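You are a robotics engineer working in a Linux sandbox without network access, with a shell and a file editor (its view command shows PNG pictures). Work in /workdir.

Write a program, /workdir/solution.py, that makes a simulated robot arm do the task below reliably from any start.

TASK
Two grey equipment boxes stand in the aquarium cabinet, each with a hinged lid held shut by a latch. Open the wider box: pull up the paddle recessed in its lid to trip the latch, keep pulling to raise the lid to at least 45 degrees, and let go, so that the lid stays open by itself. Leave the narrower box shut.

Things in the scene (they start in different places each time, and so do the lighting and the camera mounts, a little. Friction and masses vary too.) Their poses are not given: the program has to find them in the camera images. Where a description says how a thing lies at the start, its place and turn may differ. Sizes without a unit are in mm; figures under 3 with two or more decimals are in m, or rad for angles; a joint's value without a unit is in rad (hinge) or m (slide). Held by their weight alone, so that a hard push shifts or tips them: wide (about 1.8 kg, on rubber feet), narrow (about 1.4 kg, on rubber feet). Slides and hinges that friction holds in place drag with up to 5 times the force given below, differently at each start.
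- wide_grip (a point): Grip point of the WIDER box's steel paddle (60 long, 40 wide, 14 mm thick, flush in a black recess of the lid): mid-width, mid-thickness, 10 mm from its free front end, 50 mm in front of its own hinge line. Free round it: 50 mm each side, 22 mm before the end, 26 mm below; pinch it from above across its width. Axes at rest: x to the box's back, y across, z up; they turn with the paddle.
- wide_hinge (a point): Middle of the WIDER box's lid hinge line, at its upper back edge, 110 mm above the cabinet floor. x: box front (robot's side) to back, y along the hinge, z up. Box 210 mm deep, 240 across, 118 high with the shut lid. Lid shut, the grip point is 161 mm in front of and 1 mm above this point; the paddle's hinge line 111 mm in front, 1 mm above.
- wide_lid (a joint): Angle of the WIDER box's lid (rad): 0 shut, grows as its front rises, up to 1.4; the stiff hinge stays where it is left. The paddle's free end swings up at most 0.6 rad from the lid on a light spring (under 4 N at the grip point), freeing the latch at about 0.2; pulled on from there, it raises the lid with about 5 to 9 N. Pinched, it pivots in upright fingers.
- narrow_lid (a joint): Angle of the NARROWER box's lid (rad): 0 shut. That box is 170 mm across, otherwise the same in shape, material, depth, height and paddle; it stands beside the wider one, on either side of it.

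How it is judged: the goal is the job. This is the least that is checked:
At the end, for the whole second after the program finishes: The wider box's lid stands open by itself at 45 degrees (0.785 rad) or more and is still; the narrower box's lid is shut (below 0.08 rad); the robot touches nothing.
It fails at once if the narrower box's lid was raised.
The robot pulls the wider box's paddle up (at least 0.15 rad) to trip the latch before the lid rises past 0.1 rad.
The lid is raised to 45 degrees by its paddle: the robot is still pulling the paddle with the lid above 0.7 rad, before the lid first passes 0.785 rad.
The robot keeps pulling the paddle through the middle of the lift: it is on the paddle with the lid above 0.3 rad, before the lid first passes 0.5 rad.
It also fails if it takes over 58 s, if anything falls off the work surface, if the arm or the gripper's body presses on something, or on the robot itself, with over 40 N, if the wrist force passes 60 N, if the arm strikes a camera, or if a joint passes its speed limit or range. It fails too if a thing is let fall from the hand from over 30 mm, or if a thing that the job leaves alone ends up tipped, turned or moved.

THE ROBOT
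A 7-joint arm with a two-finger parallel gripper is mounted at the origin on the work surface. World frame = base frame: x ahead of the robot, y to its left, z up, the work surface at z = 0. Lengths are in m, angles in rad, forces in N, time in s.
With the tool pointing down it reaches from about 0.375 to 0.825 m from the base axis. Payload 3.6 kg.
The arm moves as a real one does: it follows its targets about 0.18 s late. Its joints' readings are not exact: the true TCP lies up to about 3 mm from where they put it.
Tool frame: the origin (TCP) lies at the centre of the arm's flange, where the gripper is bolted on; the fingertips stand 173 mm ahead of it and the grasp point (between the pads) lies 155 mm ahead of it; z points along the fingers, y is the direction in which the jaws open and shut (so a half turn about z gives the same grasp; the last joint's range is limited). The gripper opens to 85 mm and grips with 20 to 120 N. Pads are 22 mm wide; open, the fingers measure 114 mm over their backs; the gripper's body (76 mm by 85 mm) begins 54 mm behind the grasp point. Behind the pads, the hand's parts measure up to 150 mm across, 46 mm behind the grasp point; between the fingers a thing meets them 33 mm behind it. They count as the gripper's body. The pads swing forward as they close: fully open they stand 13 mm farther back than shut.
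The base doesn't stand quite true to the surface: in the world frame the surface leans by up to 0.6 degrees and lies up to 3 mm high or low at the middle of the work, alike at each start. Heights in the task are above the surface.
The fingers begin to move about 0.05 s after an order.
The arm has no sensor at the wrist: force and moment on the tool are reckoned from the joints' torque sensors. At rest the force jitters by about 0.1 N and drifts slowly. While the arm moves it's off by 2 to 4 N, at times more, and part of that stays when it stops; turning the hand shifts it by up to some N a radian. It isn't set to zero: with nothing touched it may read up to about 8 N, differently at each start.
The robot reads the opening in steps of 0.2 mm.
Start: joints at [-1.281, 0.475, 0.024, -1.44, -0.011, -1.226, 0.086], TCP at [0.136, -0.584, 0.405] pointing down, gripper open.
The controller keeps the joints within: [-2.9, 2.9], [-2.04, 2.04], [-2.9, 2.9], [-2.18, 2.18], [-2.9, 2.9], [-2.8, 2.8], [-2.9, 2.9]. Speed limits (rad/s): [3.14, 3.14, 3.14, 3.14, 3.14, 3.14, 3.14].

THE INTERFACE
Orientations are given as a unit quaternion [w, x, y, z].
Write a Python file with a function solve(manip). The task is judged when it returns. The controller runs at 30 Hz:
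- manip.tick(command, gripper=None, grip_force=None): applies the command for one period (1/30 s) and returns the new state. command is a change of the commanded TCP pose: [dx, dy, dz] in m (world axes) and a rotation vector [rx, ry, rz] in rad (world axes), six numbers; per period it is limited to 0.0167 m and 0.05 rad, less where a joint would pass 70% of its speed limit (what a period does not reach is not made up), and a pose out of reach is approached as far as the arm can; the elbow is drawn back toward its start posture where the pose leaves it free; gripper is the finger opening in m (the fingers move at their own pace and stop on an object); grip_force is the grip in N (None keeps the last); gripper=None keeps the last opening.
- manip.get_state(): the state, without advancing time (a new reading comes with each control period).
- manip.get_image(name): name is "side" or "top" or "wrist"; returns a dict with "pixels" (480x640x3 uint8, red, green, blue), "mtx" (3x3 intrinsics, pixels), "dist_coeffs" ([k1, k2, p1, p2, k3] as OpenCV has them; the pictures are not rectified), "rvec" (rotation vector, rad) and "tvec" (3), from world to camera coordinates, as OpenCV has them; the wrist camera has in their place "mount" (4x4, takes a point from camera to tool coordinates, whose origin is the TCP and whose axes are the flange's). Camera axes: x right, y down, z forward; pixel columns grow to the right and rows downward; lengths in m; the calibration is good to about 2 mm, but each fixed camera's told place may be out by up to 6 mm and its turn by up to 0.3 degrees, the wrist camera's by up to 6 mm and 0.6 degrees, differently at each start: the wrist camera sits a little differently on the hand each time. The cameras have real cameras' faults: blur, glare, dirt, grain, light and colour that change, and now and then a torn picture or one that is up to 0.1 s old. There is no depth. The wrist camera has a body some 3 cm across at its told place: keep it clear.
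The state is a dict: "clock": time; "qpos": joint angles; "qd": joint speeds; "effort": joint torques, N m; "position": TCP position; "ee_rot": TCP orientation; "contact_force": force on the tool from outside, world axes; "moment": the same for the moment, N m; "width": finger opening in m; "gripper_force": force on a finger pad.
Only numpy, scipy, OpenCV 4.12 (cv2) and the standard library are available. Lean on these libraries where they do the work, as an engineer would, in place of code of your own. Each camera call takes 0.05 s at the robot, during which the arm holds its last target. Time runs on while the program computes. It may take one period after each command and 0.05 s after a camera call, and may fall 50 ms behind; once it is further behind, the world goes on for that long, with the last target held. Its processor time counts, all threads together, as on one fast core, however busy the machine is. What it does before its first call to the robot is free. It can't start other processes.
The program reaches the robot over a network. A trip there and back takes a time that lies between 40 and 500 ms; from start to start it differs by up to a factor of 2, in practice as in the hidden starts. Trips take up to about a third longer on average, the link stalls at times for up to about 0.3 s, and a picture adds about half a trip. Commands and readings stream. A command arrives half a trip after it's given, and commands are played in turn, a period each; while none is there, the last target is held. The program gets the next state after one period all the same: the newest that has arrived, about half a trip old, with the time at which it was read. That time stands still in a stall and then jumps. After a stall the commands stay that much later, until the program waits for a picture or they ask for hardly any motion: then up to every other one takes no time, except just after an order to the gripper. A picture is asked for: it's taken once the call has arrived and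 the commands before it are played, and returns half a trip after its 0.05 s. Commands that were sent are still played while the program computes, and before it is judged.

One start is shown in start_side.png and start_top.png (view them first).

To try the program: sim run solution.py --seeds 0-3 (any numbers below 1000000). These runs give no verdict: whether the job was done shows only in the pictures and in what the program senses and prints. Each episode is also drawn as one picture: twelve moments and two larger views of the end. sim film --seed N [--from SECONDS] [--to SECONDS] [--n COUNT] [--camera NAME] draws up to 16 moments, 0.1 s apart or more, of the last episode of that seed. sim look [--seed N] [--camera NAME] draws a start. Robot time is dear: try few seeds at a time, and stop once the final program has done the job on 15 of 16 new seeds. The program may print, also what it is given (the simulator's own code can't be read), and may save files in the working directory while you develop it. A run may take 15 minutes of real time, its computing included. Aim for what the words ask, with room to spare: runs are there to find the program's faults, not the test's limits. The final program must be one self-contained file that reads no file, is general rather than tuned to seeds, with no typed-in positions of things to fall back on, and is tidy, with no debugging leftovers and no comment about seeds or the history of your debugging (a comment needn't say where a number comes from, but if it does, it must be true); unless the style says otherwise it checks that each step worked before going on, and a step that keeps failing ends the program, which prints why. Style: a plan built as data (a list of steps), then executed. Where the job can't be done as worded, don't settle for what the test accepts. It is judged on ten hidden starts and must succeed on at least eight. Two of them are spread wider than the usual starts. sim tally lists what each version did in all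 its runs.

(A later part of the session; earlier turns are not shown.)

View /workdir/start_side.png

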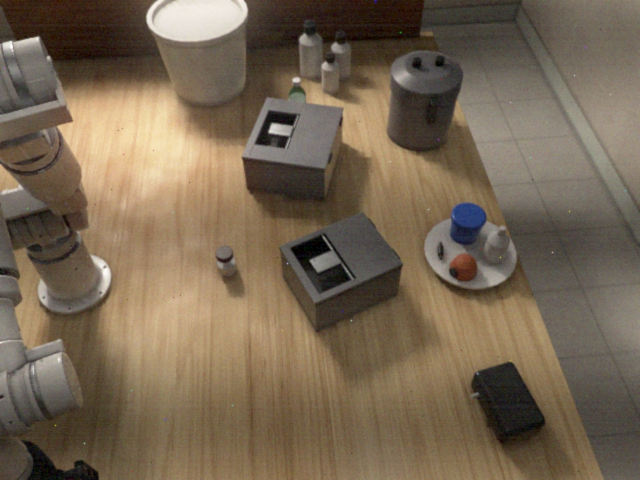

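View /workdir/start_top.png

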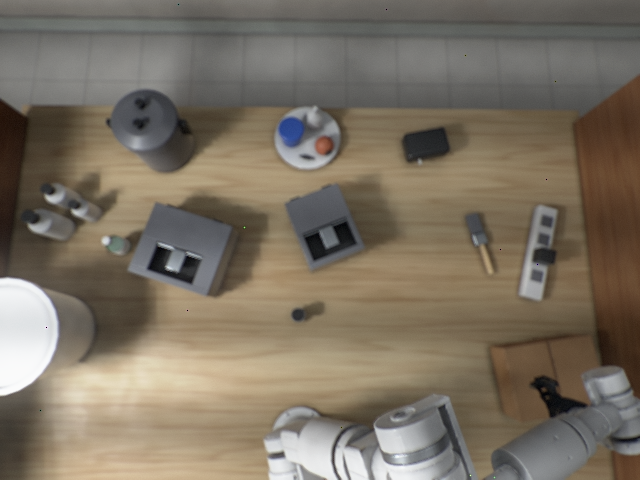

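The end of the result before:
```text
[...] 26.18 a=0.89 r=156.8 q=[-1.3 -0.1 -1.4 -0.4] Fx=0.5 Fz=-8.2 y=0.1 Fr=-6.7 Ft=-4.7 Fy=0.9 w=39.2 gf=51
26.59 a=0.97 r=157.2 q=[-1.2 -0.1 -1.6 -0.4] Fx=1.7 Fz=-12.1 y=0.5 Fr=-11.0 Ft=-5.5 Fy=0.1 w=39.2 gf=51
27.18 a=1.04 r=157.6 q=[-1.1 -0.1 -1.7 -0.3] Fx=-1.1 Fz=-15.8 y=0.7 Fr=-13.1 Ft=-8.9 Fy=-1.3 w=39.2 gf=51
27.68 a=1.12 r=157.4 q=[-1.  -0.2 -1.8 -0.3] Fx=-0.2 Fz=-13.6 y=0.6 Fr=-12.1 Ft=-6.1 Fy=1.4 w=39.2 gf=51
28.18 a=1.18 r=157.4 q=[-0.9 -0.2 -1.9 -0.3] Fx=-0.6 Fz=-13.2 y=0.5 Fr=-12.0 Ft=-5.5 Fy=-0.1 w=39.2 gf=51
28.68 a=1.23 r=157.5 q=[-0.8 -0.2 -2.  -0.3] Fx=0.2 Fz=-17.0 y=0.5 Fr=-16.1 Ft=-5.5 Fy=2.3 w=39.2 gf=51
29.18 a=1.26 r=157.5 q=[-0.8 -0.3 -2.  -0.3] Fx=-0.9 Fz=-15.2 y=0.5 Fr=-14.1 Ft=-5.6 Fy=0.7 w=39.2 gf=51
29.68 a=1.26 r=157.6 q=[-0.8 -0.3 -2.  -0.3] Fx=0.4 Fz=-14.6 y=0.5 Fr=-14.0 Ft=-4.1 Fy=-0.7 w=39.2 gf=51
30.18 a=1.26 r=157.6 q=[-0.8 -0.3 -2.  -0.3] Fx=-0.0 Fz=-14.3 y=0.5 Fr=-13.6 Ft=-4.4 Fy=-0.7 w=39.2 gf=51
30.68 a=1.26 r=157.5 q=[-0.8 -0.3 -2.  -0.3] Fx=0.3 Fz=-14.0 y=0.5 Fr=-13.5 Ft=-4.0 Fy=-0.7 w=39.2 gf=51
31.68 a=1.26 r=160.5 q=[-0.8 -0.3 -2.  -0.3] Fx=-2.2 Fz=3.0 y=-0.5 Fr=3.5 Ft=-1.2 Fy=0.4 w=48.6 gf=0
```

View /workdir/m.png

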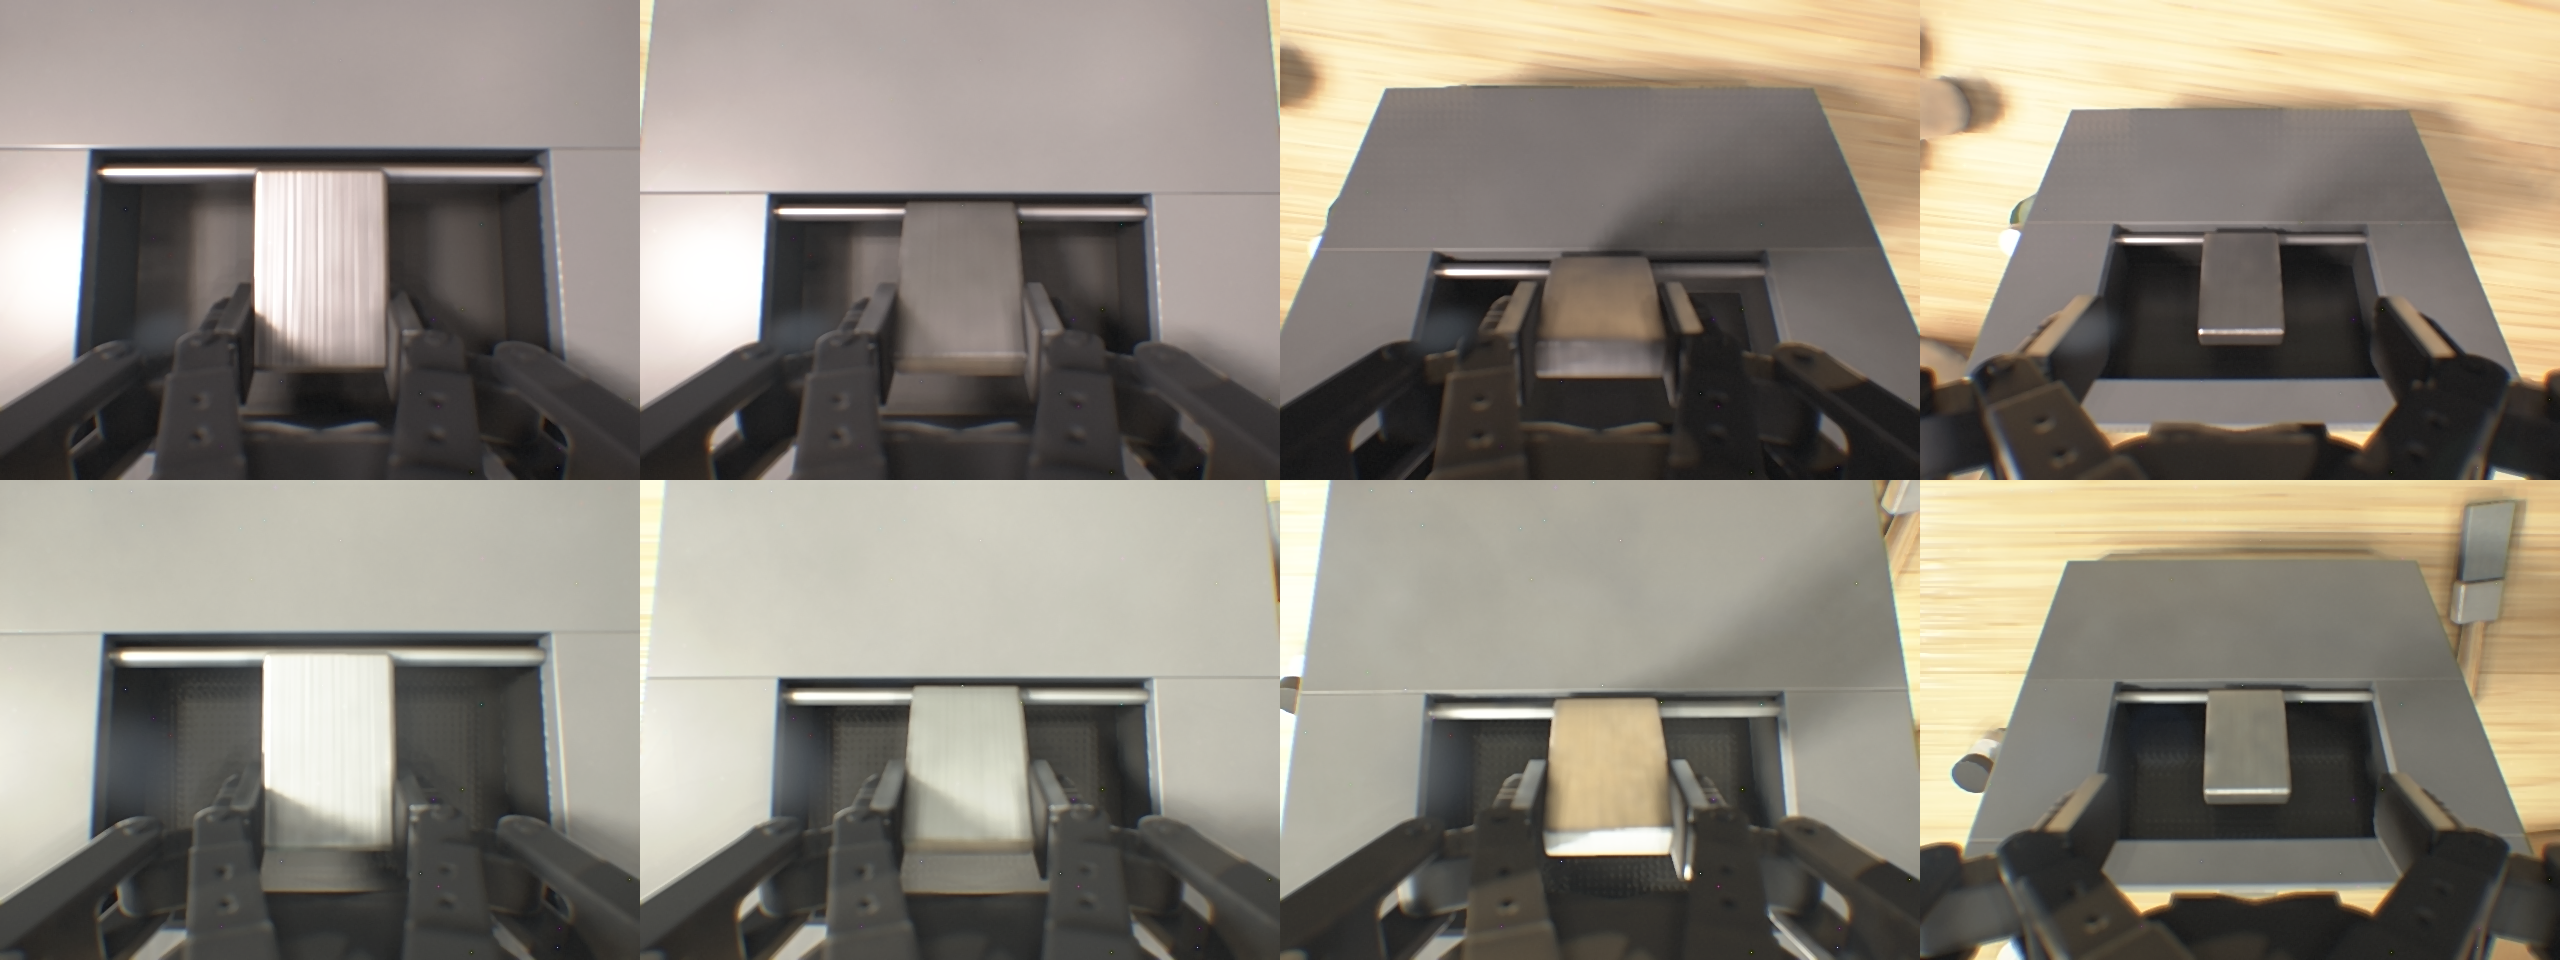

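```bash
cd /workdir; python3 - <<'E'
import pickle,glob,os,numpy as np,cv2
for f in sorted(glob.glob('d/r*'),key=os.path.getmtime):
    d=pickle.load(open(f,'rb'))
    if d['f0'] is None: continue
    L=[s for _,s in d['log'][:d['i0']] if s['width']>.06][-95:]
    z=np.array([s['contact_force'][2] for s in L]);print(f,np.ptp(z).round(1), max(np.linalg.norm(s['contact_force']-d['f0']) for _,s in d['log'][d['i0']:d['i1']]).round(1))
for f in glob.glob('d/p*'):
    d=pickle.load(open(f,'rb'))
    if d['top']['tvec'][0]<-.03:
        P=[d[n]['mtx']@np.c_[cv2.Rodrigues(np.array(d[n]['rvec']))[0],d[n]['tvec']] for n in('top','side')]
        cv2.imwrite('m.png',np.hstack([d['top']['pixels'],d['side']['pixels']])[...,::-1]);pickle.dump(P,open('P.pkl','wb'))
E
```

View /workdir/m.png

```bash
cd /workdir; sed -n '/^# ---.* motion/,$p' solution.py; sed -n 1,110p solution.py
```

```text
d/r212740.pkl 3.7 19.5
d/r152562.pkl 4.8 20.8
d/r335284.pkl 3.3 17.5
d/r294793.pkl 3.3 18.8
d/r53572.pkl 2.4 15.4
d/r840988.pkl 3.3 15.3
d/r536003.pkl 3.3 18.2
d/r671946.pkl 3.6 18.1
d/r33340.pkl 3.3 17.8
d/r498762.pkl 3.1 17.1
```

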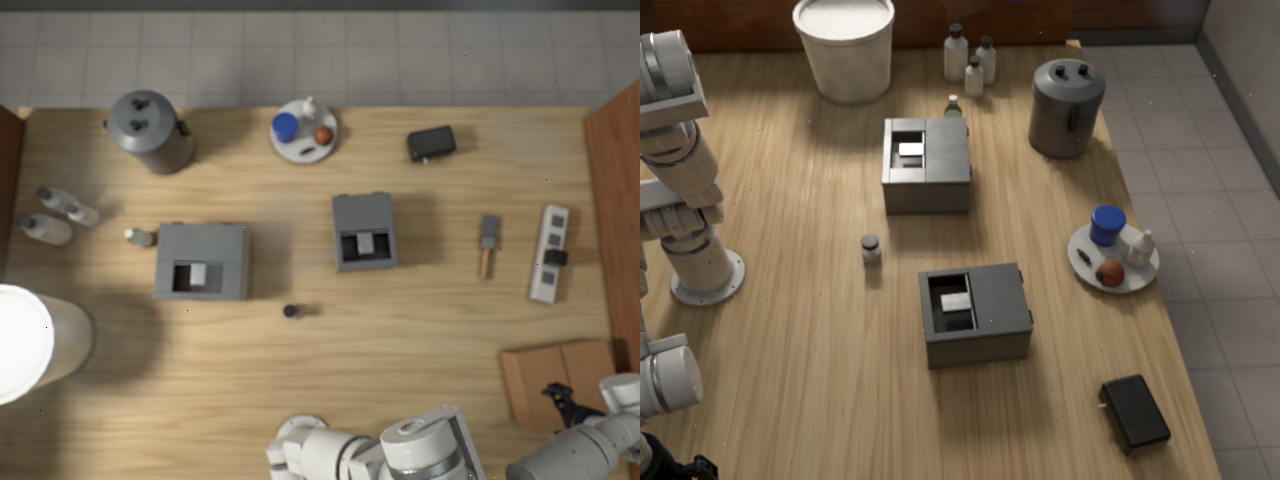

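```text
# -------------------------------------------------------------------- motion

class Arm:
    """Keeps track of the commanded pose and streams smooth motions to it."""

    def __init__(self, manip):
        self.manip = manip
        self.state = manip.get_state()
        self.position, self.rotation = self.measured()
        self.log = []

    def measured(self):
        return (np.array(self.state["position"]),
                Rotation.from_quat(self.state["ee_rot"], scalar_first=True))

    def tick(self, position=None, rotation=None, opening=None, grip=None):
        position = self.position if position is None else position
        rotation = self.rotation if rotation is None else rotation
        command = np.r_[position - self.position, (rotation * self.rotation.inv()).as_rotvec()]
        self.state = self.manip.tick(command, opening, grip)
        self.position, self.rotation = position, rotation
        self.log.append((position, self.state))

    def move(self, position, rotation=None, speed=0.3, watch=None):
        """Go to a pose, curving round the base; `watch` is called every period."""
        def polar(p):
            return np.array([np.hypot(p[0], p[1]), np.arctan2(p[1], p[0]), p[2]])

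        start, end, facing = polar(self.position), polar(position), self.rotation
        turn = np.zeros(3) if rotation is None else (rotation * facing.inv()).as_rotvec()
        length = np.linalg.norm((end - start) * [1, max(start[0], end[0]), 1])
        duration = max(1.5 * length / speed, 1.5 * np.linalg.norm(turn) / 1.2, 0.3)
        for u in smoothstep(np.linspace(0, 1, int(duration / PERIOD) + 2)[1:]):
            radius, bearing, z = start + u * (end - start)
            self.tick(np.array([radius * np.cos(bearing), radius * np.sin(bearing), z]),
                      Rotation.from_rotvec(u * turn) * facing)
            if watch:
                watch()

    def hold(self, duration, watch=None):
        """Stand still for some time by the robot's clock; returns the states read."""
        until, states = self.state["clock"] + duration, []
        while self.state["clock"] < until:
            self.tick()
            states.append(self.state)
            if watch:
                watch()
        return states

    def settle(self, watch=None):
        """Wait until the readings show the arm at rest at its target, then adopt them."""
        for _ in range(20):
            before = self.measured()
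            self.hold(0.2, watch)
            position, rotation = self.measured()
            still = (np.linalg.norm(position - before[0]) < 0.0005
                     and (rotation * before[1].inv()).magnitude() < 0.002)
            near = (np.linalg.norm(position - self.position) < 0.008
                    and (rotation * self.rotation.inv()).magnitude() < 0.02)
            if still and near:
                break
        self.position, self.rotation = position, rotation
        require(near, "the arm did not reach its target")

    def force(self):
        """The mean force reading at rest."""
        return np.mean([s["contact_force"] for s in self.hold(0.2)], axis=0)

    def fingers(self, opening):
        """Move the fingers, wait until they stop, and return their opening."""
        before = self.state["width"]
        self.tick(opening=opening, grip=LIGHT_GRIP)
        for _ in range(15):
            widths = [s["width"] for s in self.hold(0.2)]
            started = abs(widths[0] - before) > 0.003 or abs(widths[0] - opening) < 0.003
            if started and np.ptp(widths) < 0.0005:
                break
        return self.state["width"]

    def look(self):
        self.settle()
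        image = self.manip.get_image("wrist")
        self.state = self.manip.get_state()
        position, rotation = self.measured()
        return View(image, frame(position, rotation.as_rotvec()), self.state["width"])


# --------------------------------------------------------------------- steps

class Job:
    """The steps of the job and what they have learned. Each step checks its result."""

    def __init__(self, manip):
        self.manip = manip
        self.arm = Arm(manip)
        self.candidates = []
        self.fit = None
        self.first_tilt = self.last_tilt = None
        self.rest_force = None
        self.lifted = 0.0

    def look_at(self, box, point, distance, tilt=0.0, turn=0.0):
        """A wrist view, the hand aimed at a point of the box from `distance` short of it."""
        position, rotation = holding(apply(box, point), heading(box), tilt, turn)
        self.arm.move(position - rotation.apply([0, 0, distance]), rotation, speed=0.4)
        return self.arm.look()

    def check_grip(self):
        width = self.arm.state["width"]
        require(abs(width - 2 * PADDLE_HALF) < 0.005,
                f"the paddle is not between the fingers (opening {width * 1000:.0f} mm)")

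    def find_boxes(self):
        views = [View(self.manip.get_image(name)) for name in ("top", "side")]
        found = find_lids(views, frame((0, 0, LID_TOP)), SEARCH_AREA, 0.005,
                          np.radians(np.arange(-84, 85, 6)), count=3)
        found = [(score + 0.25 * wideness(views, box), box) for score, box in found if score > 0.4]
        require(found, "the fixed cameras show no box")
        self.candidates = [box for _, box in sorted(found, key=lambda match: -match[0])]

    def confirm_wide_box(self):
        rough = self.candidates[0]
        self.candidates = self.candidates[1:] + [rough]
        view = self.look_at(rough, GRIP_POINT + [0.025, 0, 0], 0.2)
        (score, box), = find_lids([view], rough, (-0.27, -0.01, -0.13, 0.13), 0.003,
                                  np.radians(np.arange(-12, 13, 3)), count=1)
        require(score > 0.55, "the wrist camera shows no paddle here")
        require(wideness([view], box) > 0.2, "this is not the wide box")
        self.fit = fit_box([view], box, (0.008, 0.003))
        require(self.fit.agree[0] >= 25, "the lid's edges do not match the wide box")

    def measure_box(self):
        box = self.fit.box
        self.first_tilt = tilts_in_reach(self.grip_at(0, 0), heading(box))[0]
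        self.last_tilt = tilts_in_reach(self.grip_at(PADDLE_PULL, LID_GOAL), heading(box))[1]
        # Turning the hand about its axis tells the mount's error from the box's place.
        # The joint readings' error changes with posture, so look in that of the pinch.
        views = [self.look_at(box, GRIP_POINT, distance, self.first_tilt, turn)
                 for distance, turn in ((0.09, 0.8), (0.09, -0.8), (0.06, 0.0))]
        fit = fit_box(views, box, (0.012, 0.006, 0.003))
        print("FIT", fit.agree, apply(fit.box, GRIP_POINT).round(4), heading(fit.box).round(3), fit.mount[:3, 3].round(4))
        self.dbg = views
        require(np.median(fit.agree) >= 15, f"the wrist views disagree (matching points: {fit.agree})")
        self.fit = fit

    def grip_at(self, paddle, lid):
        """Where the grip point is at given angles of the paddle and the lid."""
        return apply(self.fit.box @ swing(LID_HINGE, lid) @ swing(PADDLE_HINGE, paddle), GRIP_POINT)

    def pinch_paddle(self):
        arm, yaw = self.arm, heading(self.fit.box)
        target, rotation = holding(self.grip_at(0, 0), yaw, self.first_tilt)
        above = target - rotation.apply([0, 0, 0.035])
        arm.tick(opening=READY)
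        arm.move(above, rotation, speed=0.1)
        arm.settle()
        free = arm.force()

        def watch():
            require(arm.state["contact_force"][2] - free[2] < 12, "the fingers met something")

        try:
            arm.move(target, rotation, speed=0.035, watch=watch)
            arm.settle(watch)
            print("err", ((arm.position-target)*1e3).round(1), arm.state["qpos"].round(2), self.first_tilt, self.last_tilt)
            self.rest_force = arm.force()
            arm.fingers(0.0)
            self.check_grip()
        except StepFailed:
            arm.fingers(READY)
            arm.move(above, speed=0.1)
            raise

    def pull(self, path, duration):
        """Carry the paddle along `path`: progress 0..1 -> (paddle, lid, hand tilt, grip).

        The hand gives way along the hinge line and along the radius from it, keeping
        only a light outward pull that stops the box from tipping backward.
        """
        arm, box = self.arm, self.fit.box
        hinge, yaw = apply(box, LID_HINGE), heading(box)
        offset = arm.position + arm.rotation.apply([0, 0, PINCH]) - self.grip_at(*path(0)[:2])
        given, clock = np.zeros(2), arm.state["clock"]
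        for u in smoothstep(np.linspace(0, 1, int(duration / PERIOD))):
            paddle, lid, tilt, grip = path(u)
            point = self.grip_at(paddle, lid)
            axes = np.array([(point - hinge) / np.linalg.norm(point - hinge), box[:3, 1]])
            force = arm.state["contact_force"] - self.rest_force
            require(np.linalg.norm(force) < 35, "the paddle resists too hard")
            if arm.state["clock"] > clock:
                clock, load = arm.state["clock"], axes @ force
                wanted = np.clip(load, [-LIFTING_PULL, -SIDE_LOAD],
                                 [-STEADYING_PULL * axes[0, 2], SIDE_LOAD])
                given += GIVE * PERIOD * np.clip(load - wanted, -8, 8)
            arm.tick(*holding(point + offset + given @ axes, yaw, tilt), grip=grip)
            self.check_grip()
        print("given", given.round(4))

    def trip_latch(self):
        self.i0 = len(self.arm.log)
        self.dbg = [self.arm.look()]
        self.pull(lambda u: (u * PADDLE_PULL, 0, self.first_tilt, LIGHT_GRIP), 2.0)
        self.dbg.append(self.arm.look())

    def raise_lid(self):
        # A paddle that pivots in the fingers adds their friction to the stiff hinge's, and
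        # the box starts to tip and slide. So the hand turns a little ahead of the lid, over
        # as much of the lift's end as the arm's reach allows, and that friction helps.
        turn = self.last_tilt - self.first_tilt
        lead = min(LEAD, turn / 3)
        onset = LID_GOAL - (turn - lead)

        def path(u):
            lid = u * LID_GOAL
            tilt = self.first_tilt + np.interp(lid, [onset, onset + lead, LID_GOAL], [0, 2 * lead, turn])
            return PADDLE_PULL, lid, tilt, FIRM_GRIP if lid > onset else LIGHT_GRIP

        self.pull(path, 8.0)
        self.pull(lambda u: path(1), 1.5)       # keep the pull while the box settles flat
        self.lifted = LID_GOAL
        self.arm.settle(self.check_grip)

    def top_up_lid(self):
        self.dbg.append(self.arm.look())
        lid = fit_lid(self.dbg[-1], self.fit, self.lifted)
        print("held", lid)
        if lid.agree < 12:
            print("The held lid is hard to see; it is measured again after letting go.")
        elif lid.angle < LID_WANTED:
            start, more = self.lifted, min(LID_WANTED + 0.04 - lid.angle, 0.1)
            self.pull(lambda u: (PADDLE_PULL, start + u * more, self.last_tilt, LIGHT_GRIP), 1.5)
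            self.lifted += more
            raise StepFailed(f"the lid was at only {np.degrees(lid.angle):.0f} degrees")

    def let_go(self):
        arm = self.arm
        require(arm.fingers(READY) > READY - 0.005, "the fingers did not open")
        self.i1 = len(self.arm.log)
        clear = self.grip_at(PADDLE_PULL, self.lifted) + [0, 0, 0.06]
        yaw = heading(self.fit.box)
        arm.move(*holding(clear, yaw, min(0.2, tilts_in_reach(clear, yaw)[1])), speed=0.1)
        arm.fingers(OPEN)

    def check_lid(self):
        self.dbg.append(self.arm.look())
        lid = fit_lid(self.dbg[-1], self.fit, self.lifted)
        print(lid)
        require(lid.agree >= 15, "the wrist camera cannot make out the lid")
        require(lid.angle > LID_LEAST, f"the lid stands at only {np.degrees(lid.angle):.0f} degrees")
        print(f"The lid stands open at {np.degrees(lid.angle):.0f} degrees; "
              f"the box has moved {lid.shift * 1000:.0f} mm.")


Step = namedtuple("Step", "name action tries")
PLAN = [
    Step("find the boxes", Job.find_boxes, 3),
    Step("confirm the wide box", Job.confirm_wide_box, 4),
    Step("measure the box", Job.measure_box, 2),
    Step("pinch the paddle", Job.pinch_paddle, 2),
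    Step("trip the latch", Job.trip_latch, 1),
    Step("raise the lid", Job.raise_lid, 1),
    Step("top up the lid", Job.top_up_lid, 3),
    Step("let go", Job.let_go, 2),
    Step("check the lid", Job.check_lid, 3),
]


def run(job, step):
    for _ in range(step.tries):
        try:
            step.action(job)
            print(step.name, job.arm.state["clock"])
            return True
        except StepFailed as failure:
            print(f"{step.name}: {failure}")
    return False


def solve(manip):
    job = Job(manip)
    for step in PLAN:
        if not run(job, step):
            print(f"Stopped: could not {step.name}.")
            break
    import pickle, time
    pickle.dump(dict(log=job.arm.log, i0=getattr(job,'i0',0), i1=getattr(job,'i1',None), box=job.fit.box, mount=job.fit.mount, f0=job.rest_force, views=[dict(v.__dict__, pixels=v.pixels.astype(np.uint8)) for v in job.dbg]), open(f"/workdir/d/r{int(time.time()*1e6)%1000000}.pkl", "wb"))
"""Open the wider of two latched boxes by its paddle.

The fixed cameras find the boxes. The wrist camera confirms the wide one and measures
its pose, together with the error of the camera's own mount, from several views. Upright
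fingers pinch the paddle, swing it up to trip the latch and carry it round the lid's
hinge, yielding to side forces. After letting go, the wrist camera measures the lid.

Box frame: origin on the shut lid's top face, above the middle of the hinge line; x to
the back, y across, z up. Units are m, rad, N and s.
"""
from collections import namedtuple
from itertools import product

import cv2
import numpy as np
from scipy import ndimage
from scipy.optimize import least_squares
from scipy.spatial.transform import Rotation

# The box.
LID_TOP = 0.118                       # above the work surface
LID_FRONT, LID_BACK = -0.212, 0.002
WIDE_HALF, NARROW_HALF = 0.120, 0.085
RECESS_FRONT, RECESS_BACK, RECESS_HALF = -0.193, -0.106, 0.070
PADDLE_FRONT, PADDLE_BACK, PADDLE_HALF = -0.171, -0.111, 0.020
PADDLE_BEVEL = 0.0006                 # its rounded edges look this much farther in
PADDLE_MIDDLE = (PADDLE_FRONT + PADDLE_BACK) / 2
LID_HINGE = np.array([0.0, 0.0, -0.008])
PADDLE_HINGE = np.array([PADDLE_BACK, 0.0, -0.007])
GRIP_POINT = np.array([-0.161, 0.0, -0.007])

# The robot.
PERIOD = 1 / 30
FINGERTIPS = 0.173                    # ahead of the TCP
PINCH = 0.153                         # ahead of the TCP: where the paddle is to sit
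OPEN, READY = 0.085, 0.066            # finger openings
LIGHT_GRIP, FIRM_GRIP = 20.0, 44.0    # to let the paddle pivot, and to turn it along
SHOULDER = np.array([0, 0, 0.248])
WRIST = 0.143                         # behind the TCP
ARM_SPAN = (0.45, 0.86)               # shoulder to wrist, clear of folded and stretched
TILT_RANGE = (-0.40, 0.60)            # clear of a straight wrist and of things behind the box

# The job.
SEARCH_AREA = (0.25, 0.95, -0.65, 0.65)
PADDLE_PULL = 0.58                    # just short of the paddle's stop
LID_GOAL = 1.08                       # of the hand's path; the lid lags a little
LID_WANTED = 0.92                     # as measured, before letting go
LID_LEAST = np.radians(45)
LEAD = 0.15                           # how far the hand turns ahead of the lid
STEADYING_PULL = 9.0                  # least pull away from the hinge, were the lid upright
LIFTING_PULL = 15.0                   # most: much more would lift the box
SIDE_LOAD = 3.0                       # most along the hinge line
GIVE = 0.0003                         # m/s of yielding per N beyond those loads


class StepFailed(Exception):
    """A step did not work; the message says why."""


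def require(condition, why):
    if not condition:
        raise StepFailed(why)


# ------------------------------------------------------------------ geometry

def frame(position, rotvec=(0, 0, 0)):
    pose = np.eye(4)
    pose[:3, :3] = Rotation.from_rotvec(rotvec).as_matrix()
    pose[:3, 3] = position
    return pose


def apply(pose, points):
    return np.asarray(points) @ pose[:3, :3].T + pose[:3, 3]


def swing(hinge, angle):
    """The motion, in the box frame, of a part whose front rises about a hinge line."""
    return frame(hinge, (0, angle, 0)) @ frame(-hinge)


def heading(pose):
    return np.arctan2(pose[1, 0], pose[0, 0])


def holding(point, yaw, tilt, turn=0.0):
    """The tool pose that puts the pinch on a point.

    The tool points down with its x along `yaw`; then its flange is tilted that way,
    and it is turned about its own axis.
    """
    rotation = Rotation.from_euler("ZYX", [yaw, tilt, np.pi]) * Rotation.from_euler("z", turn)
    return point - rotation.apply([0, 0, PINCH]), rotation


def tilts_in_reach(point, yaw):
    """The least and the greatest tilt allowed to a hand that pinches a point."""
    def in_reach(tilt):
        position, rotation = holding(point, yaw, tilt)
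        wrist = position - rotation.apply([0, 0, WRIST])
        return ARM_SPAN[0] < np.linalg.norm(wrist - SHOULDER) < ARM_SPAN[1]

    tilts = [tilt for tilt in np.linspace(*TILT_RANGE, 50) if in_reach(tilt)]
    require(tilts, "the paddle is out of reach")
    return tilts[0], tilts[-1]


def smoothstep(u):
    return u * u * (3 - 2 * u)
```

```bash
cd /workdir; cp solution.py dbg_solution.py; python3 - <<'E'
import pickle,cv2,numpy as np
P=pickle.load(open('P.pkl','rb'))
for a,b in(((140,103),(444,68)),((8,343),(204,15))):
    X=cv2.triangulatePoints(P[0],P[1],np.array(a,float),np.array(b,float));print((X[:3]/X[3]).ravel().round(3))
s=open('solution.py').read()
def sub(a,b,new):
    global s
    i=s.index(a);j=s.index(b,i) if b else len(s);s=s[:i]+new+s[j:]
def rep(a,b):
    global s
    assert a in s,a
    s=s.replace(a,b)
sub("its pose, together","\nBox frame",'''its pose, together with the error of the camera's own mount, from several views. The
fingers pinch the paddle, swing it up to trip the latch and carry it round the lid's
hinge, the hand turning with the lid and yielding to loads that would move the box.
The wrist camera measures the lid before and after letting go. PLAN lists the steps.
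''')
rep("from collections import namedtuple","from collections import Counter, namedtuple")
rep("(0.25, 0.95, -0.65, 0.65)","(0.25, 0.85, -0.65, 0.65)")
rep("STEADYING_PULL = 9.0 ","MOST_LEAN = 1.1                       # hand against lid: keeps its body off the lid's edge\nSTEADYING_PULL = 9.0 ")
rep("        self.log = []\n","");rep("        self.log.append((position, self.state))\n","")
sub("        for _ in range(15):\n            widths","    def look(self)",'''        for _ in range(15):
            last = self.state["width"]
            width = self.hold(0.2)[-1]["width"]
            started = abs(last - before) > 0.003 or abs(last - opening) < 0.003
            if started and abs(width - last) < 0.0005:
                break
        return width

''')
rep("    def look(self):\n",'    def look(self):\n        """A wrist view, taken once the arm is at rest."""\n')
sub("    def find_boxes(self)","    def pinch_paddle",'''    def grip_at(self, paddle, lid):
        """Where the grip point is at given angles of the paddle and the lid."""
        return apply(self.fit.box @ swing(LID_HINGE, lid) @ swing(PADDLE_HINGE, paddle), GRIP_POINT)

    def find_boxes(self):
        views = [View(self.manip.get_image(name)) for name in ("top", "side")]
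        found = find_lids(views, frame((0, 0, LID_TOP)), SEARCH_AREA, 0.005,
                          np.radians(np.arange(-84, 85, 6)), count=3)
        found = [(score + 0.25 * wideness(views, box), box) for score, box in found if score > 0.4]
        require(found, "the fixed cameras show no box")
        # The likeliest first, and each twice in case of a bad picture.
        found.sort(key=lambda match: -match[0])
        self.candidates = [box for _, box in found for _ in range(2)]

    def confirm_wide_box(self):
        require(self.candidates, "no box is left to look at")
        rough = self.candidates.pop(0)
        view = self.look_at(rough, GRIP_POINT + [0.025, 0, 0], 0.2)
        (score, box), = find_lids([view], rough, (-0.27, -0.01, -0.13, 0.13), 0.003,
                                  np.radians(np.arange(-12, 13, 3)), count=1)
        require(score > 0.55, "the wrist camera shows no paddle here")
        require(wideness([view], box) > 0.2, "this is not the wide box")
        self.fit = fit_box([view], box, (0.008, 0.003))
        require(self.fit.agree[0] >= 25, "the lid's edges do not match the wide box")

    def measure_box(self):
        box = self.fit.box
        self.first_tilt = tilts_in_reach(self.grip_at(0, 0), heading(box))[0]
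        self.last_tilt = tilts_in_reach(self.grip_at(PADDLE_PULL, LID_GOAL), heading(box))[1]
        # Turning the hand about its axis tells the mount's error from the box's place.
        # The joint readings' error changes with posture, so look in that of the pinch.
        # The turns are shifted away from the last joint's limit.
        last_joint = np.arctan2(box[1, 3], box[0, 3]) - heading(box)
        middle = np.clip(last_joint, -1.0, 1.0) - last_joint
        views = [self.look_at(box, GRIP_POINT, distance, self.first_tilt, turn)
                 for distance, turn in ((0.09, middle + 0.8), (0.09, middle - 0.8), (0.06, 0.0))]
        fit = fit_box(views, box, (0.012, 0.006, 0.003))
        require(np.median(fit.agree) >= 15, "the wrist views disagree")
        self.fit = fit

''')
sub('            print("err"','            self.rest_force',"")
rep('        print("given", given.round(4))\n',"")
sub("    def trip_latch","    def raise_lid",'''    def trip_latch(self):
        self.pull(lambda u: (u * PADDLE_PULL, 0, self.first_tilt, LIGHT_GRIP), 2.0)
        self.arm.settle(self.check_grip)

''')
rep("onset = LID_GOAL - (turn - lead)","onset = min(LID_GOAL - (turn - lead), self.first_tilt + MOST_LEAN)")
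rep('''            tilt = self.first_tilt + np.interp(lid, [onset, onset + lead, LID_GOAL], [0, 2 * lead, turn])
            return PADDLE_PULL, lid, tilt, FIRM_GRIP if lid > onset else LIGHT_GRIP
''','''            turned = np.interp(lid, [onset, onset + lead, LID_GOAL], [0, 2 * lead, turn])
            grip = FIRM_GRIP if lid > onset else LIGHT_GRIP
            return PADDLE_PULL, lid, self.first_tilt + turned, grip
''')
sub("        self.dbg.append(self.arm.look())\n        lid = fit_lid","        if lid.agree < 12","        lid = fit_lid(self.arm.look(), self.fit, self.lifted)\n")
rep("        self.i1 = len(self.arm.log)\n","")
rep('''        if lid.agree < 12:
            print("The held lid is hard to see; it is measured again after letting go.")
        elif lid.angle < LID_WANTED:
''','''        if lid.agree < 12:
            print("The held lid is hard to see; it is measured again after letting go.")
        elif lid.angle >= LID_WANTED:
            print(f"The lid is held at {np.degrees(lid.angle):.0f} degrees.")
        else:
''')
sub("    def check_lid",None,'''    def check_lid(self):
        lid = fit_lid(self.arm.look(), self.fit, self.lifted)
        degrees = np.degrees(lid.angle)
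        require(lid.agree >= 15, "the wrist camera cannot make out the lid")
        require(lid.angle > LID_LEAST, f"the lid stands at only {degrees:.0f} degrees")
        print(f"The lid stands open at {degrees:.0f} degrees; "
              f"the box has moved about {lid.shift * 1000:.0f} mm.")


# A failed step is tried again, after going `back` that many steps.
Step = namedtuple("Step", "name action tries back", defaults=[0])
PLAN = [
    Step("find the boxes", Job.find_boxes, tries=3),
    Step("confirm the wide box", Job.confirm_wide_box, tries=6),
    Step("measure the box", Job.measure_box, tries=3),
    Step("pinch the paddle", Job.pinch_paddle, tries=2, back=1),
    Step("trip the latch", Job.trip_latch, tries=1),
    Step("raise the lid", Job.raise_lid, tries=1),
    Step("top up the lid", Job.top_up_lid, tries=3),
    Step("let go", Job.let_go, tries=2),
    Step("check the lid", Job.check_lid, tries=3),
]


def solve(manip):
    job, failures, index = Job(manip), Counter(), 0
    while index < len(PLAN):
        step = PLAN[index]
        try:
            step.action(job)
            index += 1
        except StepFailed as failure:
            failures[index] += 1
            if failures[index] == step.tries:
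                print(f"Stopped, could not {step.name}: {failure}.")
                return
            print(f"Trying again to {step.name}: {failure}.")
            index -= step.back
''')
open('solution.py','w').write(s)
E
grep -n "dbg\|pickle\|print" solution.py; awk 'length>100' solution.py; sim run solution.py --seeds 1000-1003
```

```text
[0.926 0.433 0.252]
[0.304 0.697 0.26 ]
565:            print("The held lid is hard to see; it is measured again after letting go.")
567:            print(f"The lid is held at {np.degrees(lid.angle):.0f} degrees.")
587:        print(f"The lid stands open at {degrees:.0f} degrees; "
616:                print(f"Stopped, could not {step.name}: {failure}.")
618:            print(f"Trying again to {step.name}: {failure}.")
seed 1000: ran (34.12 s, 0.91 s of it while the program computed)
  peaks (forces smoothed over 0.04 s; joint_speed as a share of its limit): {'wrist_N': 14.81, 'joint_speed': 0.36}
  printed:
    The lid is held at 61 degrees.
    The lid stands open at 61 degrees; the box has moved about 6 mm.
seed 1001: ran (36.71 s, 0.98 s of it while the program computed)
  peaks (forces smoothed over 0.04 s; joint_speed as a share of its limit): {'wrist_N': 15.58, 'joint_speed': 0.36}
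  printed:
    The lid is held at 58 degrees.
    The lid stands open at 59 degrees; the box has moved about 5 mm.
seed 1002: ran (34.93 s, 0.98 s of it while the program computed)
  peaks (forces smoothed over 0.04 s; joint_speed as a share of its limit): {'wrist_N': 14.52, 'joint_speed': 0.35}
  printed:
    The lid is held at 62 degrees.
    The lid stands open at 61 degrees; the box has moved about 6 mm.
seed 1003: ran (39.07 s, 0.98 s of it while the program computed)
  peaks (forces smoothed over 0.04 s; joint_speed as a share of its limit): {'wrist_N': 14.54, 'joint_speed': 0.42}
  printed:
    The lid is held at 62 degrees.
    The lid stands open at 61 degrees; the box has moved about 2 mm.
seed 1000 drawn, picture: /workdir/pics/film_21_1000.png
seed 1001 drawn, picture: /workdir/pics/film_21_1001.png
seed 1002 drawn, picture: /workdir/pics/film_21_1002.png
seed 1003 drawn, picture: /workdir/pics/film_21_1003.png
4 run
```

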